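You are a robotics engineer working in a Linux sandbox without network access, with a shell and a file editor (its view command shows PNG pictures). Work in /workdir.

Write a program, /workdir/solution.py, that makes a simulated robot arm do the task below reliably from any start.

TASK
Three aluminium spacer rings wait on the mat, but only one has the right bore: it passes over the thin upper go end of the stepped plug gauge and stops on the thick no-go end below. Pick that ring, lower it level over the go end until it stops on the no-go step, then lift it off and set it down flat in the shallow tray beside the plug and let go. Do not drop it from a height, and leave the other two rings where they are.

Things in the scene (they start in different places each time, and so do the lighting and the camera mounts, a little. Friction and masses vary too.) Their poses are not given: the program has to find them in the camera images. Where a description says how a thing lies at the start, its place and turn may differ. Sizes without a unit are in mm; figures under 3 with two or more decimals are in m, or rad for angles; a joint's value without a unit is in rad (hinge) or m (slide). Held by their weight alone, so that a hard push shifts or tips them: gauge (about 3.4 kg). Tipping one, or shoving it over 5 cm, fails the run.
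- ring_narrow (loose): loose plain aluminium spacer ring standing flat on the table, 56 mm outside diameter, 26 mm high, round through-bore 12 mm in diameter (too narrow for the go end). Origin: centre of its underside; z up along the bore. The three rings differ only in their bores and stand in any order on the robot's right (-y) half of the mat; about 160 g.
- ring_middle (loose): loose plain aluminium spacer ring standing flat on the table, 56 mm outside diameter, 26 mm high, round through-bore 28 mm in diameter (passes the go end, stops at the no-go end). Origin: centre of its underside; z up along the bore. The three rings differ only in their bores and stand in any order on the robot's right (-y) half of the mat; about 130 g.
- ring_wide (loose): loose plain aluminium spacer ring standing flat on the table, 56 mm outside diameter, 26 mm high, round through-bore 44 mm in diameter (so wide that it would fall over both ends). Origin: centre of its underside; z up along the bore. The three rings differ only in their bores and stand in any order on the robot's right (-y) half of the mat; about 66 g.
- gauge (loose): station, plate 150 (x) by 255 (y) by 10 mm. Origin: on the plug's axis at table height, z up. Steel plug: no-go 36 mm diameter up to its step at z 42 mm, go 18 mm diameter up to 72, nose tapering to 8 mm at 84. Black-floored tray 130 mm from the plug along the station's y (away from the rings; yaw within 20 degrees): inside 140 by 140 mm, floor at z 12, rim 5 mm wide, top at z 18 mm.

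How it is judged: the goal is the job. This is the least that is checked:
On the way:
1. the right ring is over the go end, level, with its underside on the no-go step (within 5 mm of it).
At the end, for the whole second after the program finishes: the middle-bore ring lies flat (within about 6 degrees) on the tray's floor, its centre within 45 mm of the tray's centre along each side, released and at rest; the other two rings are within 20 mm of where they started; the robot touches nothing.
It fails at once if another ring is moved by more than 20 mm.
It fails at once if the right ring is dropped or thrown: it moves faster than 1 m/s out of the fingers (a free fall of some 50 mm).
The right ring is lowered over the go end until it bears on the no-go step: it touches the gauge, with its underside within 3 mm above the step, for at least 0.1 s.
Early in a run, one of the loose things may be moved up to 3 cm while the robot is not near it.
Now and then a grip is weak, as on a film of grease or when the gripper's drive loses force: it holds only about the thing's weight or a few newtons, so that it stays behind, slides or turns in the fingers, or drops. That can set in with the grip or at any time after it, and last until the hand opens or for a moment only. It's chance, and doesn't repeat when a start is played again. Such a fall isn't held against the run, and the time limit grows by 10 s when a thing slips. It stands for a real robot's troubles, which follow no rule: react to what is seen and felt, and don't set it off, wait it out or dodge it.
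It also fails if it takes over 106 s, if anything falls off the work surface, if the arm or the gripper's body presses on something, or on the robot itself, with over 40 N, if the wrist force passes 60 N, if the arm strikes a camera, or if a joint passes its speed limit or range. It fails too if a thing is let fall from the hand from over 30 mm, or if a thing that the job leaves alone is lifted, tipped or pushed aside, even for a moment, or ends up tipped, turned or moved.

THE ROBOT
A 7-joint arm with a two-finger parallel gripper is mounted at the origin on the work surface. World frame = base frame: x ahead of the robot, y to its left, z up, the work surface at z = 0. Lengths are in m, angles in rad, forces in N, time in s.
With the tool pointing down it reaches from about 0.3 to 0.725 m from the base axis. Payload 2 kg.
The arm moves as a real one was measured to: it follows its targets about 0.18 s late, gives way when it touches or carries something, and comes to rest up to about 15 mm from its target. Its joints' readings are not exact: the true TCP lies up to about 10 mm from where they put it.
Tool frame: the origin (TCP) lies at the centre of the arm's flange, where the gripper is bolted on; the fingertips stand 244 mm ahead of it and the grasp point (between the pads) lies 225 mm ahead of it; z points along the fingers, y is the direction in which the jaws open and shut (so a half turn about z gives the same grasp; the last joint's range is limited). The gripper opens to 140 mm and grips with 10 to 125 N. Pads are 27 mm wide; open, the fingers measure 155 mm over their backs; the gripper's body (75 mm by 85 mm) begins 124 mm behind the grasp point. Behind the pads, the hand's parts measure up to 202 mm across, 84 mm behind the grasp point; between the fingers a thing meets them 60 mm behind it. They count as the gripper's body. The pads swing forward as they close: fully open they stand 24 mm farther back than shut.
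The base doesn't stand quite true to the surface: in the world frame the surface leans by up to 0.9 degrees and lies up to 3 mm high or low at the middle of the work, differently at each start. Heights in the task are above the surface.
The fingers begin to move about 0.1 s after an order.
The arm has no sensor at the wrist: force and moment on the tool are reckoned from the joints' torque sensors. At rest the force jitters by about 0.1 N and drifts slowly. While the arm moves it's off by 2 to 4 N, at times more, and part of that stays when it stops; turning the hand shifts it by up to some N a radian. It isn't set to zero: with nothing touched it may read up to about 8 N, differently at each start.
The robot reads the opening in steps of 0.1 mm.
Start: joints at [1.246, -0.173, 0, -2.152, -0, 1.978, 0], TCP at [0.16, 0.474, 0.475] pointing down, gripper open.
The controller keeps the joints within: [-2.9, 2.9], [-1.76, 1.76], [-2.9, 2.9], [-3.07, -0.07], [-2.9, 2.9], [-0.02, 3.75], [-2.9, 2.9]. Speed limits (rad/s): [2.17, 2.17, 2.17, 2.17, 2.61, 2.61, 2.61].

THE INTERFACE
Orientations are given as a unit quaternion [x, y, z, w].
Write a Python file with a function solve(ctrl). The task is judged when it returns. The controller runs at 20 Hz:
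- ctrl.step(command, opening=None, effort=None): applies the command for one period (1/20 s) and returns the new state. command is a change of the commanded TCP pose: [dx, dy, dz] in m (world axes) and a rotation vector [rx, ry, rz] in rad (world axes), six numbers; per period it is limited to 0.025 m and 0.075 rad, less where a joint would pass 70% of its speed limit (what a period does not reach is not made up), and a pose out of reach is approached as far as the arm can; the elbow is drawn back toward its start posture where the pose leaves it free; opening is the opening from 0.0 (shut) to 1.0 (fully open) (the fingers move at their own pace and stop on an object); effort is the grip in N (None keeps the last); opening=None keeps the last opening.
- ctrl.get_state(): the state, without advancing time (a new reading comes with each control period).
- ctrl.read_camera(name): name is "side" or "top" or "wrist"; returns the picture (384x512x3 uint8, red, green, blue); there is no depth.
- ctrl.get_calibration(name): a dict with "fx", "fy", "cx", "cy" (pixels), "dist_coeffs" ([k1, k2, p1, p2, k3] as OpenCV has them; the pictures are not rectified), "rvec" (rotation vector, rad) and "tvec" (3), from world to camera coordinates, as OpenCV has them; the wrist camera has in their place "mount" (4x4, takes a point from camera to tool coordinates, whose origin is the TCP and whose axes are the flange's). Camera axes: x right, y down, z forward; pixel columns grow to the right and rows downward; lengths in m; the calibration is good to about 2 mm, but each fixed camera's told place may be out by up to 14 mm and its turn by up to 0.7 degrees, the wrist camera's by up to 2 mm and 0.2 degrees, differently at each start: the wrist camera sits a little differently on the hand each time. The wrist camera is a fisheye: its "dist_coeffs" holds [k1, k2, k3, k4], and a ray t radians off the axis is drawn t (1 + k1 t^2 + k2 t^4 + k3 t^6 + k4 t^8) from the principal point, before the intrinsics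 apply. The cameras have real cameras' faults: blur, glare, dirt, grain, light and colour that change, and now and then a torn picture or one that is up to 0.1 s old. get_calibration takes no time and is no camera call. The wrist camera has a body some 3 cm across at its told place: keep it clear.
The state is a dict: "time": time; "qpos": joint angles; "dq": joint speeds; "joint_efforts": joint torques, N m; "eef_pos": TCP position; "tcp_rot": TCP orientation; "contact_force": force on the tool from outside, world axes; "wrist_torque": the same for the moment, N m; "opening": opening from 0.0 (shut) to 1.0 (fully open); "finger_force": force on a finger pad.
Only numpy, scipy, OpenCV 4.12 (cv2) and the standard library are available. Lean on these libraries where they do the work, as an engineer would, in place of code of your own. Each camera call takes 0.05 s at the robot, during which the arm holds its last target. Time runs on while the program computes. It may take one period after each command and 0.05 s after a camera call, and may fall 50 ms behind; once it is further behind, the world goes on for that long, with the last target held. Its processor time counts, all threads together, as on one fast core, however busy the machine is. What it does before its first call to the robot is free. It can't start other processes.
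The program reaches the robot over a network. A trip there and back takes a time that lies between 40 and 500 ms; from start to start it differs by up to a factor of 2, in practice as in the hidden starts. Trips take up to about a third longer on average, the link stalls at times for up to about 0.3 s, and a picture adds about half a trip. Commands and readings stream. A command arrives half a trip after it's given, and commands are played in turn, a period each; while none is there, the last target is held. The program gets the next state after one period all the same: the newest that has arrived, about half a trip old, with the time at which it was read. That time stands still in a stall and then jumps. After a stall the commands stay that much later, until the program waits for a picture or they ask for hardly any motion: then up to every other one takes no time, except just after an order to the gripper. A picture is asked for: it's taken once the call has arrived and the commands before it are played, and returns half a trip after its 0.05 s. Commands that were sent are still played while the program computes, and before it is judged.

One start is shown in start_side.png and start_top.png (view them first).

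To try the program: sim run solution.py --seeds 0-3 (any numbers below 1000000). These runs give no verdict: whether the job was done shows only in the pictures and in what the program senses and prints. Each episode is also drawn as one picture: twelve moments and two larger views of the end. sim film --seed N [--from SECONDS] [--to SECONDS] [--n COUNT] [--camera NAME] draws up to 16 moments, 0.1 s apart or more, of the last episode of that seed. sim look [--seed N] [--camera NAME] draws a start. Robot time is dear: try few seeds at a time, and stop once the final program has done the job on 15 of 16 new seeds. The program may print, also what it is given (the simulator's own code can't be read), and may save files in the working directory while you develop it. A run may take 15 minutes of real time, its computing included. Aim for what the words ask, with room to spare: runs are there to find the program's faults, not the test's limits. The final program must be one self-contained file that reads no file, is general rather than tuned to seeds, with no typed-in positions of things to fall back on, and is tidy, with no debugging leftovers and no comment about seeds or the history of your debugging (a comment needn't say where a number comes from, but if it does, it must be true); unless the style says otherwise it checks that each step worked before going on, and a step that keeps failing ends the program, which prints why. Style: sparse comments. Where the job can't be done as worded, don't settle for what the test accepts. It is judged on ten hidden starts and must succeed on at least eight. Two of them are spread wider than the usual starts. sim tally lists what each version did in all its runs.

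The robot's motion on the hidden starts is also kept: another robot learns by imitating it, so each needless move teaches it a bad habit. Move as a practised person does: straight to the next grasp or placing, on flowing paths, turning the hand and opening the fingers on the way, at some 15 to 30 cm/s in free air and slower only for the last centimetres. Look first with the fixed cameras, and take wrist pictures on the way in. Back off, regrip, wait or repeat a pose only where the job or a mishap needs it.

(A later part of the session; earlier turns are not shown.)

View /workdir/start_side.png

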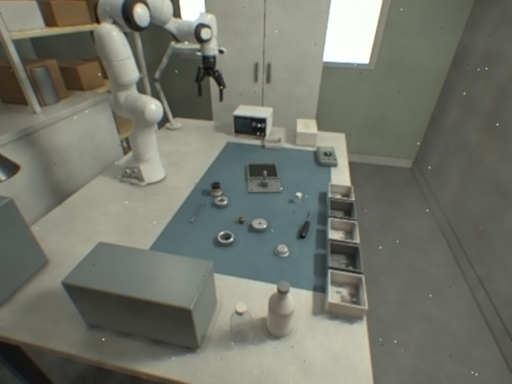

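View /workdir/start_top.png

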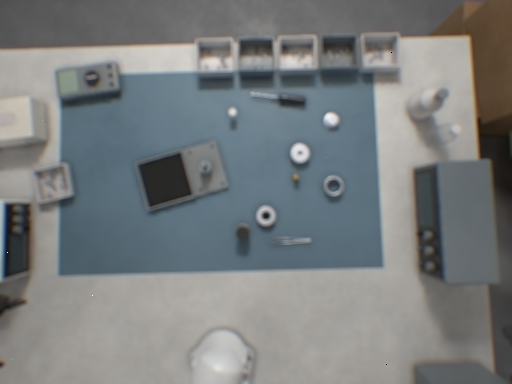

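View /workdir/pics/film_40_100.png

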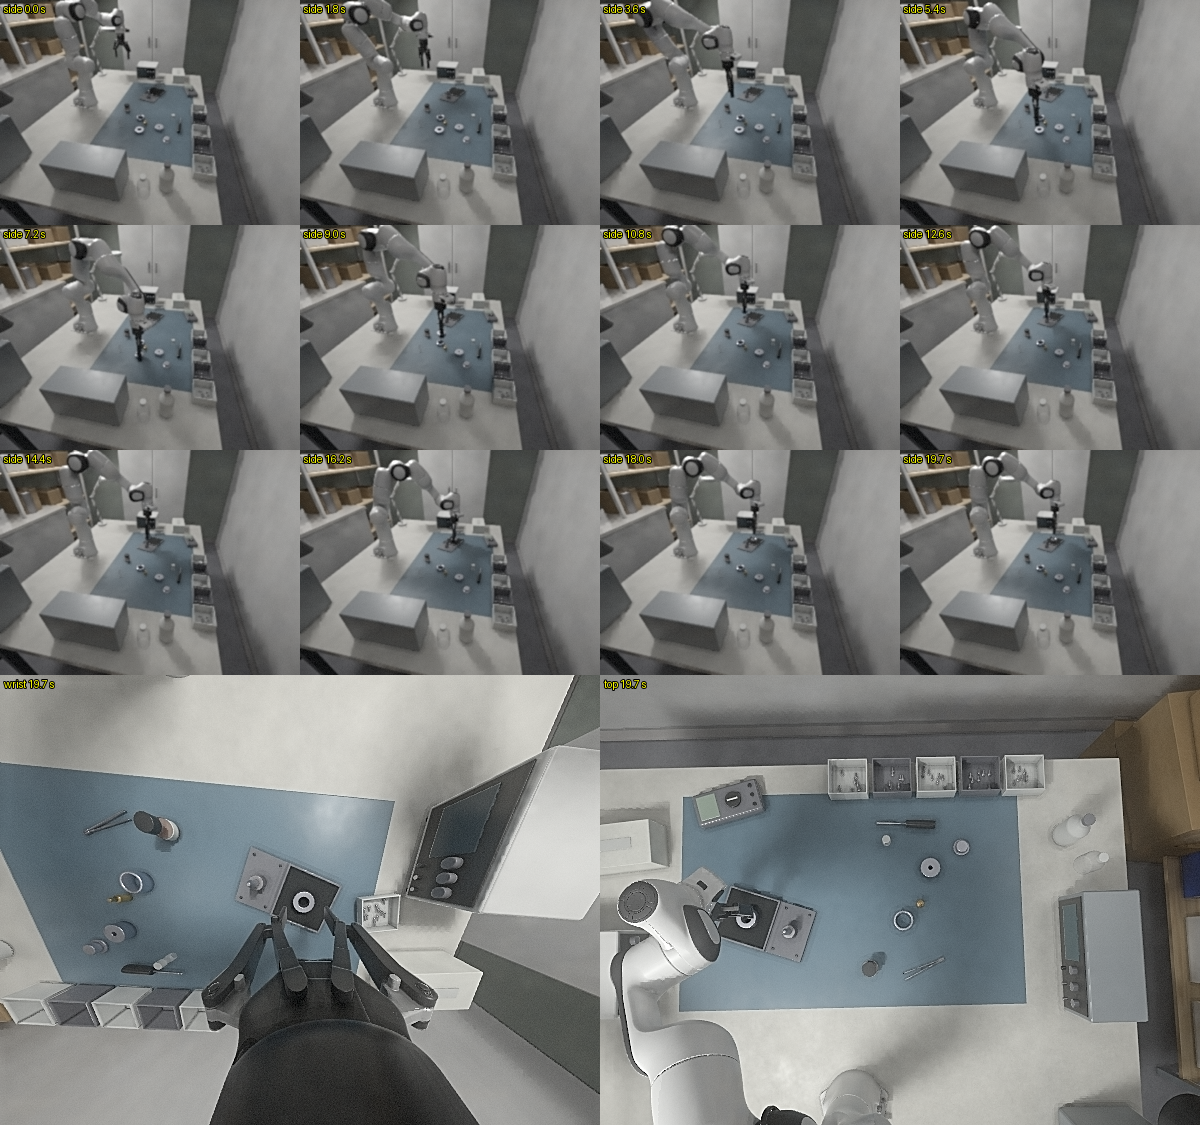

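```bash
cd /workdir && sim run solution.py --seeds 104-107
```

```text
seed 104: ran (17.2 s, 0.32 s of it while the program computed)
  peaks (forces smoothed over 0.04 s; joint_speed as a share of its limit): {'wrist_N': 9.96, 'joint_speed': 0.26}
  printed:
    done: the ring stopped on the no-go step and lies in the tray
seed 105: ran (18.7 s, 0.34 s of it while the program computed)
  peaks (forces smoothed over 0.04 s; joint_speed as a share of its limit): {'wrist_N': 11.56, 'joint_speed': 0.32}
  printed:
    done: the ring stopped on the no-go step and lies in the tray
seed 106: ran (18.4 s, 0.44 s of it while the program computed)
  peaks (forces smoothed over 0.04 s; joint_speed as a share of its limit): {'wrist_N': 10.47, 'joint_speed': 0.3}
  printed:
    done: the ring stopped on the no-go step and lies in the tray
seed 107: ran (18.28 s, 0.41 s of it while the program computed)
  peaks (forces smoothed over 0.04 s; joint_speed as a share of its limit): {'wrist_N': 9.8, 'joint_speed': 0.26}
  printed:
    done: the ring stopped on the no-go step and lies in the tray
seed 104 drawn, picture: /workdir/pics/film_44_104.png
seed 105 drawn, picture: /workdir/pics/film_44_105.png
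seed 106 drawn, picture: /workdir/pics/film_44_106.png
seed 107 drawn, picture: /workdir/pics/film_44_107.png
4 run
```

```bash
cd /workdir && sim run solution.py --seeds 108-111
```

```text
seed 108: ran (18.45 s, 0.36 s of it while the program computed)
  peaks (forces smoothed over 0.04 s; joint_speed as a share of its limit): {'wrist_N': 11.59, 'joint_speed': 0.32}
  printed:
    done: the ring stopped on the no-go step and lies in the tray
seed 109: ran (18.37 s, 0.19 s of it while the program computed)
  peaks (forces smoothed over 0.04 s; joint_speed as a share of its limit): {'wrist_N': 11.69, 'joint_speed': 0.26}
  printed:
    done: the ring stopped on the no-go step and lies in the tray
seed 110: ran (17.47 s, 0.41 s of it while the program computed)
  peaks (forces smoothed over 0.04 s; joint_speed as a share of its limit): {'wrist_N': 9.02, 'joint_speed': 0.25}
  printed:
    done: the ring stopped on the no-go step and lies in the tray
seed 111: ran (18.37 s, 0.35 s of it while the program computed)
  peaks (forces smoothed over 0.04 s; joint_speed as a share of its limit): {'wrist_N': 10.87, 'joint_speed': 0.28}
  printed:
    done: the ring stopped on the no-go step and lies in the tray
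seed 108 drawn, picture: /workdir/pics/film_48_108.png
seed 109 drawn, picture: /workdir/pics/film_48_109.png
seed 110 drawn, picture: /workdir/pics/film_48_110.png
seed 111 drawn, picture: /workdir/pics/film_48_111.png
4 run
```

```bash
cd /workdir && sim run solution.py --seeds 112-115
```

```text
seed 112: ran (17.97 s, 0.18 s of it while the program computed)
  peaks (forces smoothed over 0.04 s; joint_speed as a share of its limit): {'wrist_N': 12.23, 'joint_speed': 0.25}
  printed:
    done: the ring stopped on the no-go step and lies in the tray
seed 113: ran (18.33 s, 0.28 s of it while the program computed)
  peaks (forces smoothed over 0.04 s; joint_speed as a share of its limit): {'wrist_N': 13.24, 'joint_speed': 0.31}
  printed:
    done: the ring stopped on the no-go step and lies in the tray
seed 114: ran (18.53 s, 0.22 s of it while the program computed)
  peaks (forces smoothed over 0.04 s; joint_speed as a share of its limit): {'wrist_N': 9.4, 'joint_speed': 0.34}
  printed:
    done: the ring stopped on the no-go step and lies in the tray
seed 115: ran (20.42 s, 0.28 s of it while the program computed)
  peaks (forces smoothed over 0.04 s; joint_speed as a share of its limit): {'wrist_N': 9.37, 'joint_speed': 0.32}
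  printed:
    done: the ring stopped on the no-go step and lies in the tray
seed 112 drawn, picture: /workdir/pics/film_52_112.png
seed 113 drawn, picture: /workdir/pics/film_52_113.png
seed 114 drawn, picture: /workdir/pics/film_52_114.png
seed 115 drawn, picture: /workdir/pics/film_52_115.png
4 run
```

```bash
cd /workdir && sim tally | tail -3 && md5sum solution.py && tail -12 solution.py && python3 -c "
import cv2,glob,numpy as np
fs=sorted(glob.glob('pics/film_*_1[01][0-9].png'),key=lambda f:int(f.split('_')[-1][:-4]))
print(fs)
for k in range(2):
    tiles=[]
    for f in fs[8*k:8*k+8]:
        im=cv2.imread(f)[675:]
        t=np.hstack([im[40:330,40:460],im[40:330,640:1060]]).copy()
        cv2.putText(t,f.split('_')[-1][:-4],(5,20),0,0.7,(0,0,255),2)
        tiles.append(t)
    cv2.imwrite(f'/tmp/end{k}.png',np.vstack([np.hstack(tiles[i:i+2]) for i in range(0,8,2)]))
"
```

View /tmp/end0.png

View /tmp/end1.png

```text
version 24, dev/run_12.py: 1 runs, on seeds 12; peak wrist force 7 N, highest fall 42 mm, largest shift of a thing to be left alone 0 mm
version 25, dev/run_13.py: 1 runs, on seeds 13; peak wrist force 8 N, highest fall 22 mm, largest shift of a thing to be left alone 0 mm
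version 26, solution.py as it stands: 16 runs, on seeds 100-115; peak wrist force 16 N, highest fall 0 mm, largest shift of a thing to be left alone 0 mm
b1d3a32a829bf7508f5fb886c55d6b8a  solution.py
        return self.lies_at(ring, self.seat(STEP_Z), 0.008, 0.004)

    def in_tray(self, ring):
        return self.lies_at(ring, self.seat(FLOOR_Z, TRAY_Y), 0.038, 0.008)


def solve(ctrl):
    try:
        Job(ctrl).run()
        print("done: the ring stopped on the no-go step and lies in the tray")
    except Failure as failure:
        print(f"stopped: {failure}")
['pics/film_40_100.png', 'pics/film_40_101.png', 'pics/film_40_102.png', 'pics/film_40_103.png', 'pics/film_44_104.png', 'pics/film_44_105.png', 'pics/film_44_106.png', 'pics/film_44_107.png', 'pics/film_48_108.png', 'pics/film_48_109.png', 'pics/film_48_110.png', 'pics/film_48_111.png', 'pics/film_52_112.png', 'pics/film_52_113.png', 'pics/film_52_114.png', 'pics/film_52_115.png']
```

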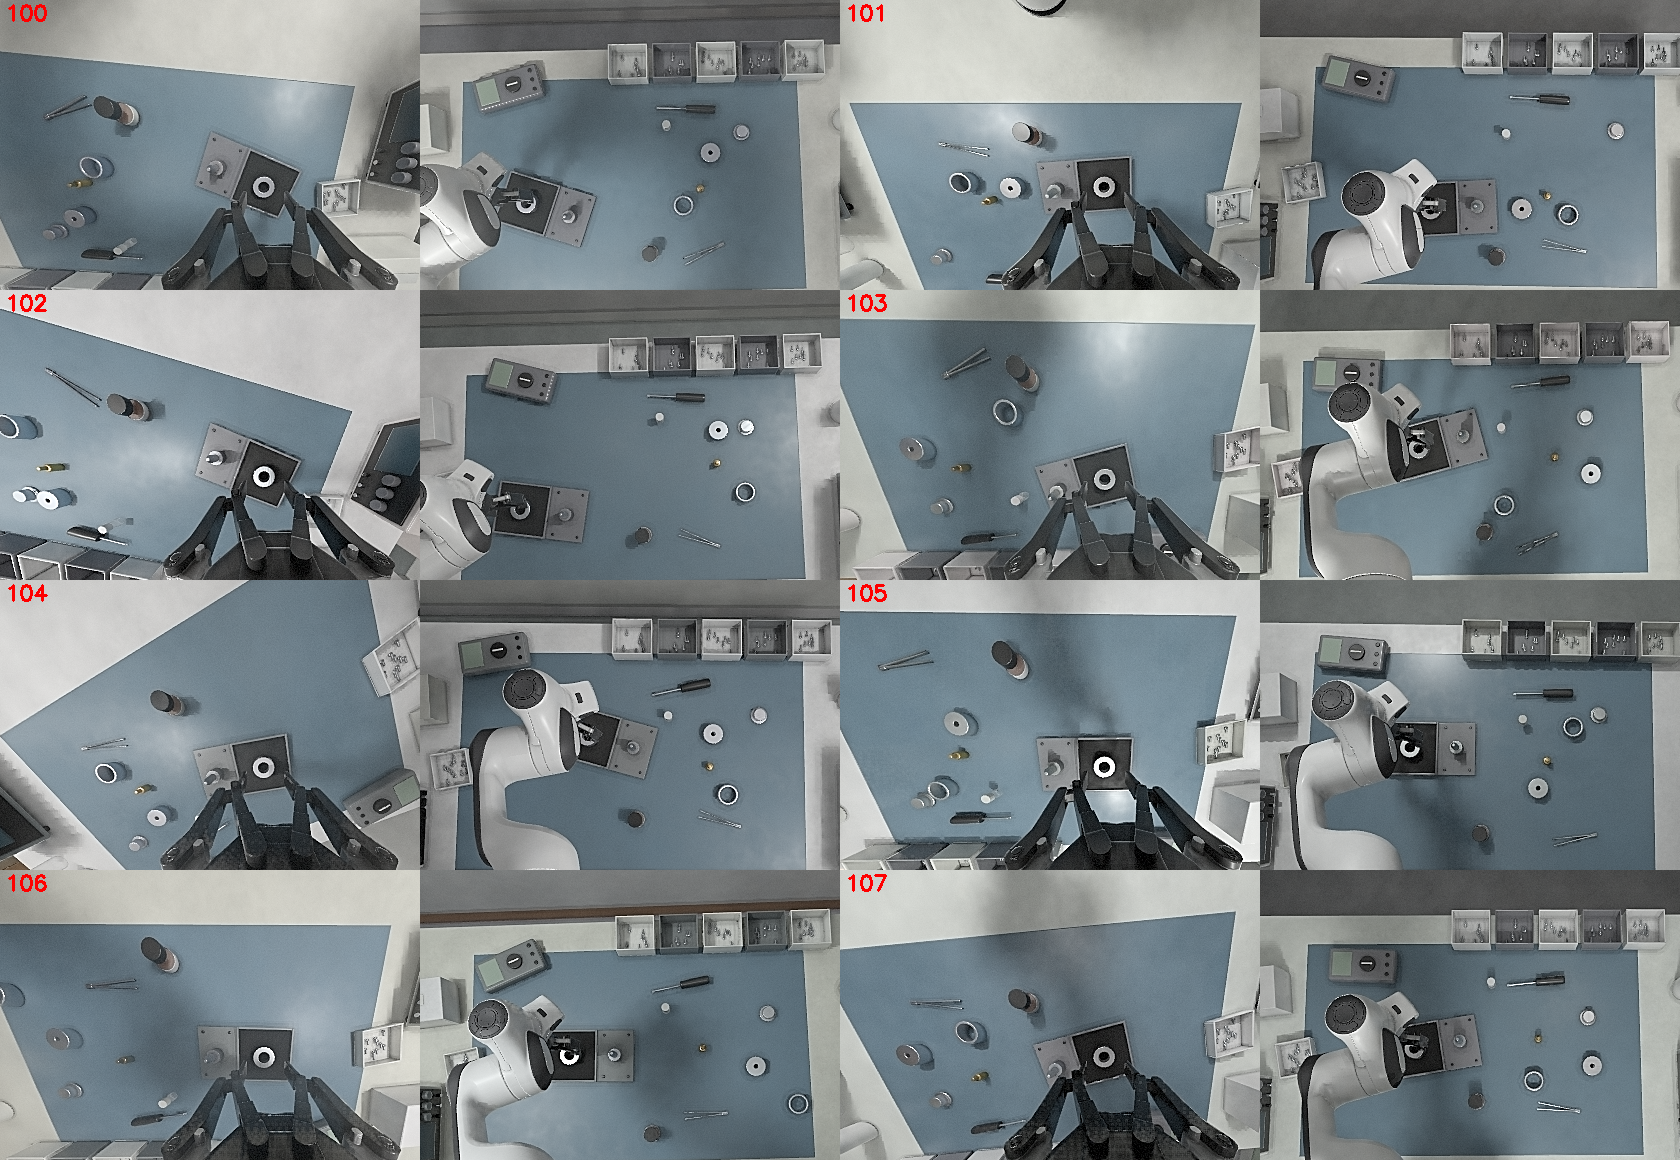

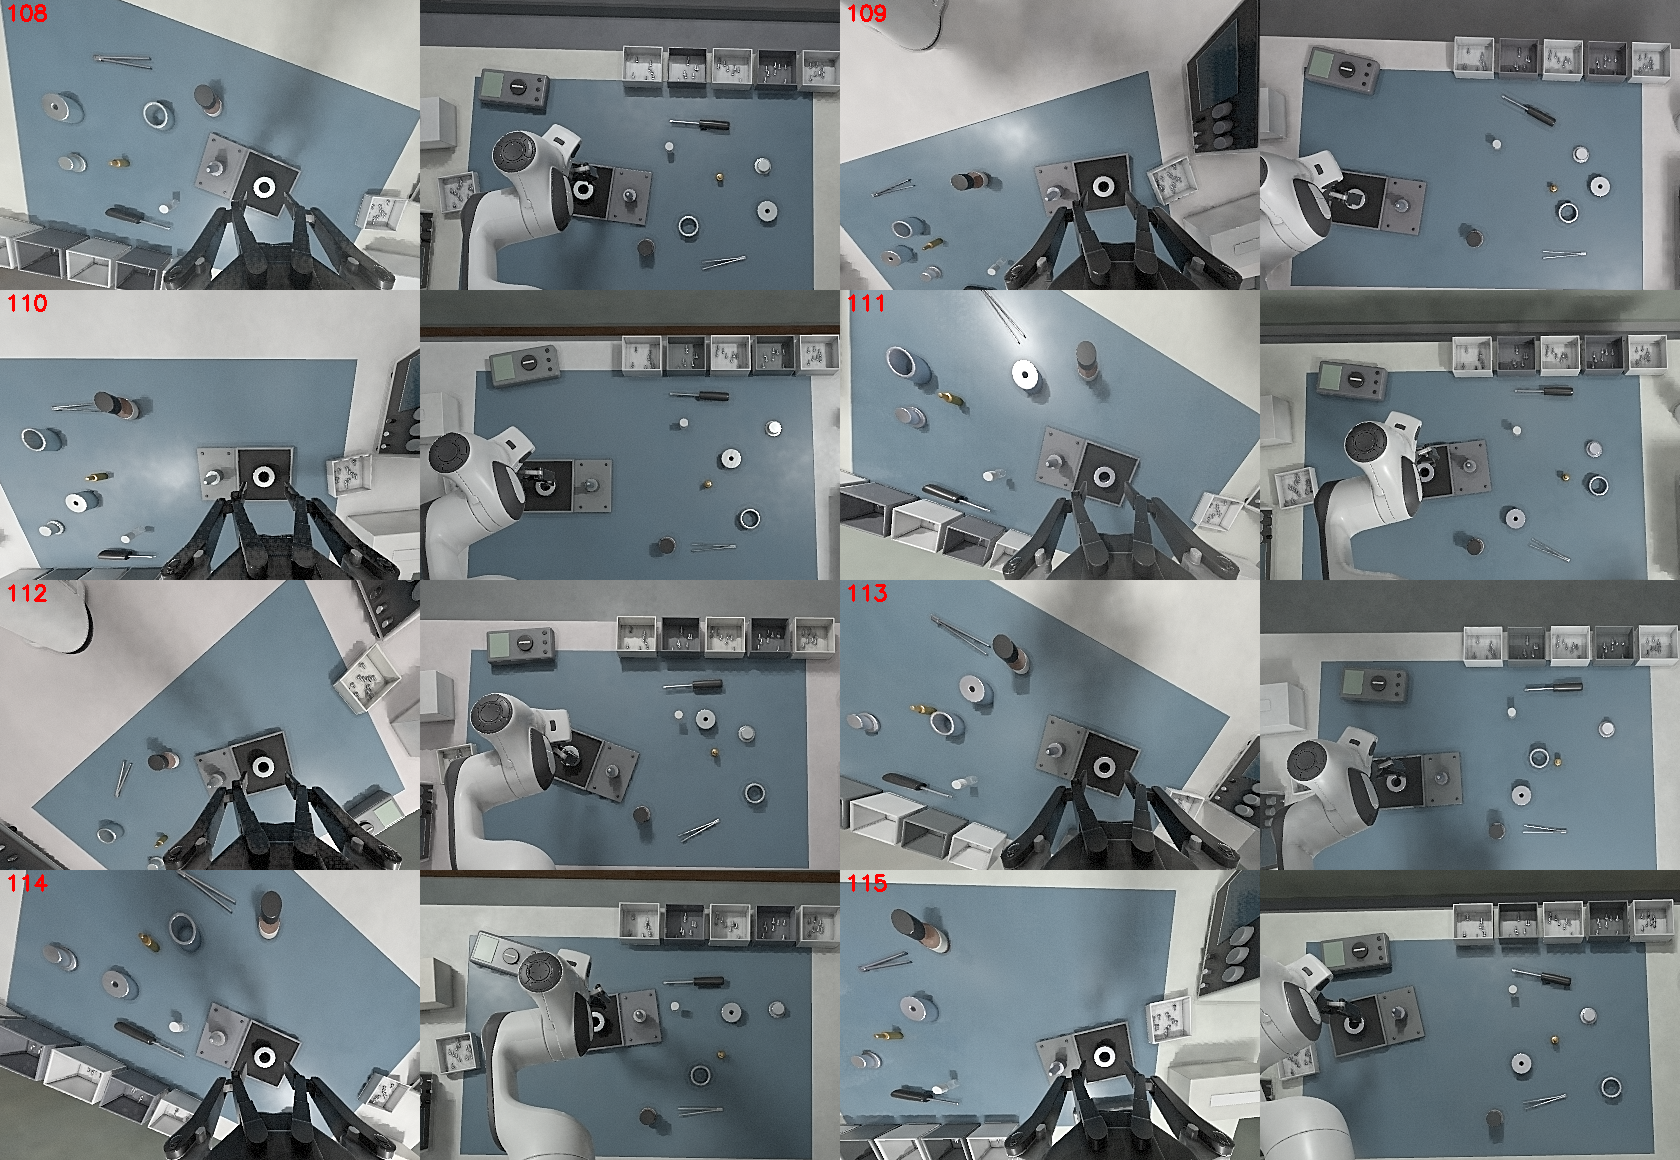

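```bash
cd /workdir && sim film --seed 115 --from 11 --to 17 --n 12 --camera wrist; sim film --seed 5 --from 6 --to 18 --n 12 --camera top; sim tally --help 2>&1 | head; diff <(cat solution.py) dev/run_5.py | tail -45 | head -60
```

```text
picture: /workdir/pics/part_1_115.png
picture: /workdir/pics/part_2_5.png
usage: sim tally [-h] [program]

positional arguments:
  program

options:
  -h, --help  show this help message and exit
diff: dev/run_5.py: No such file or directory
```

View /workdir/pics/part_1_115.png

View /workdir/pics/part_2_5.png

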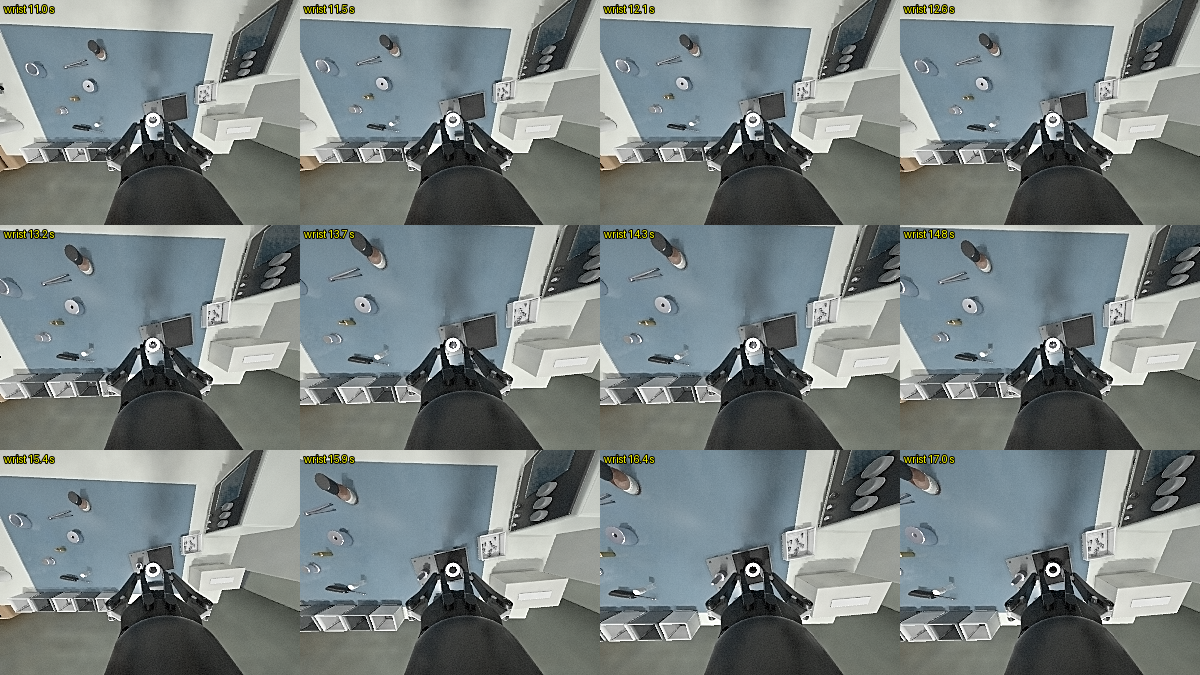

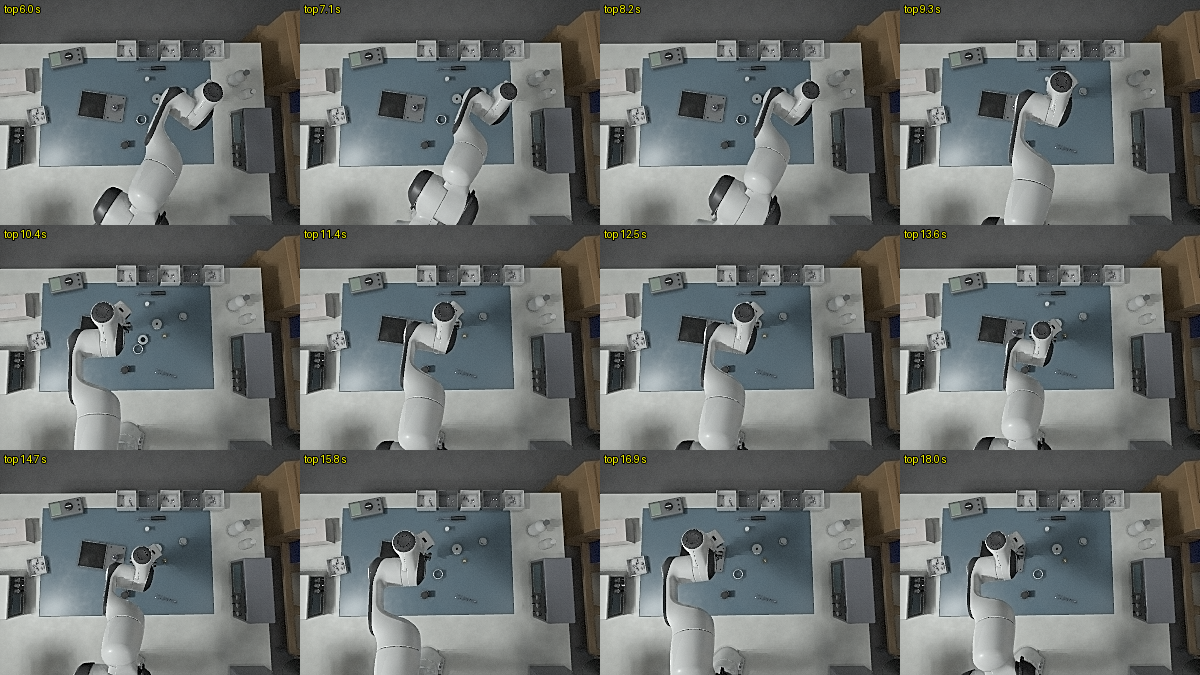

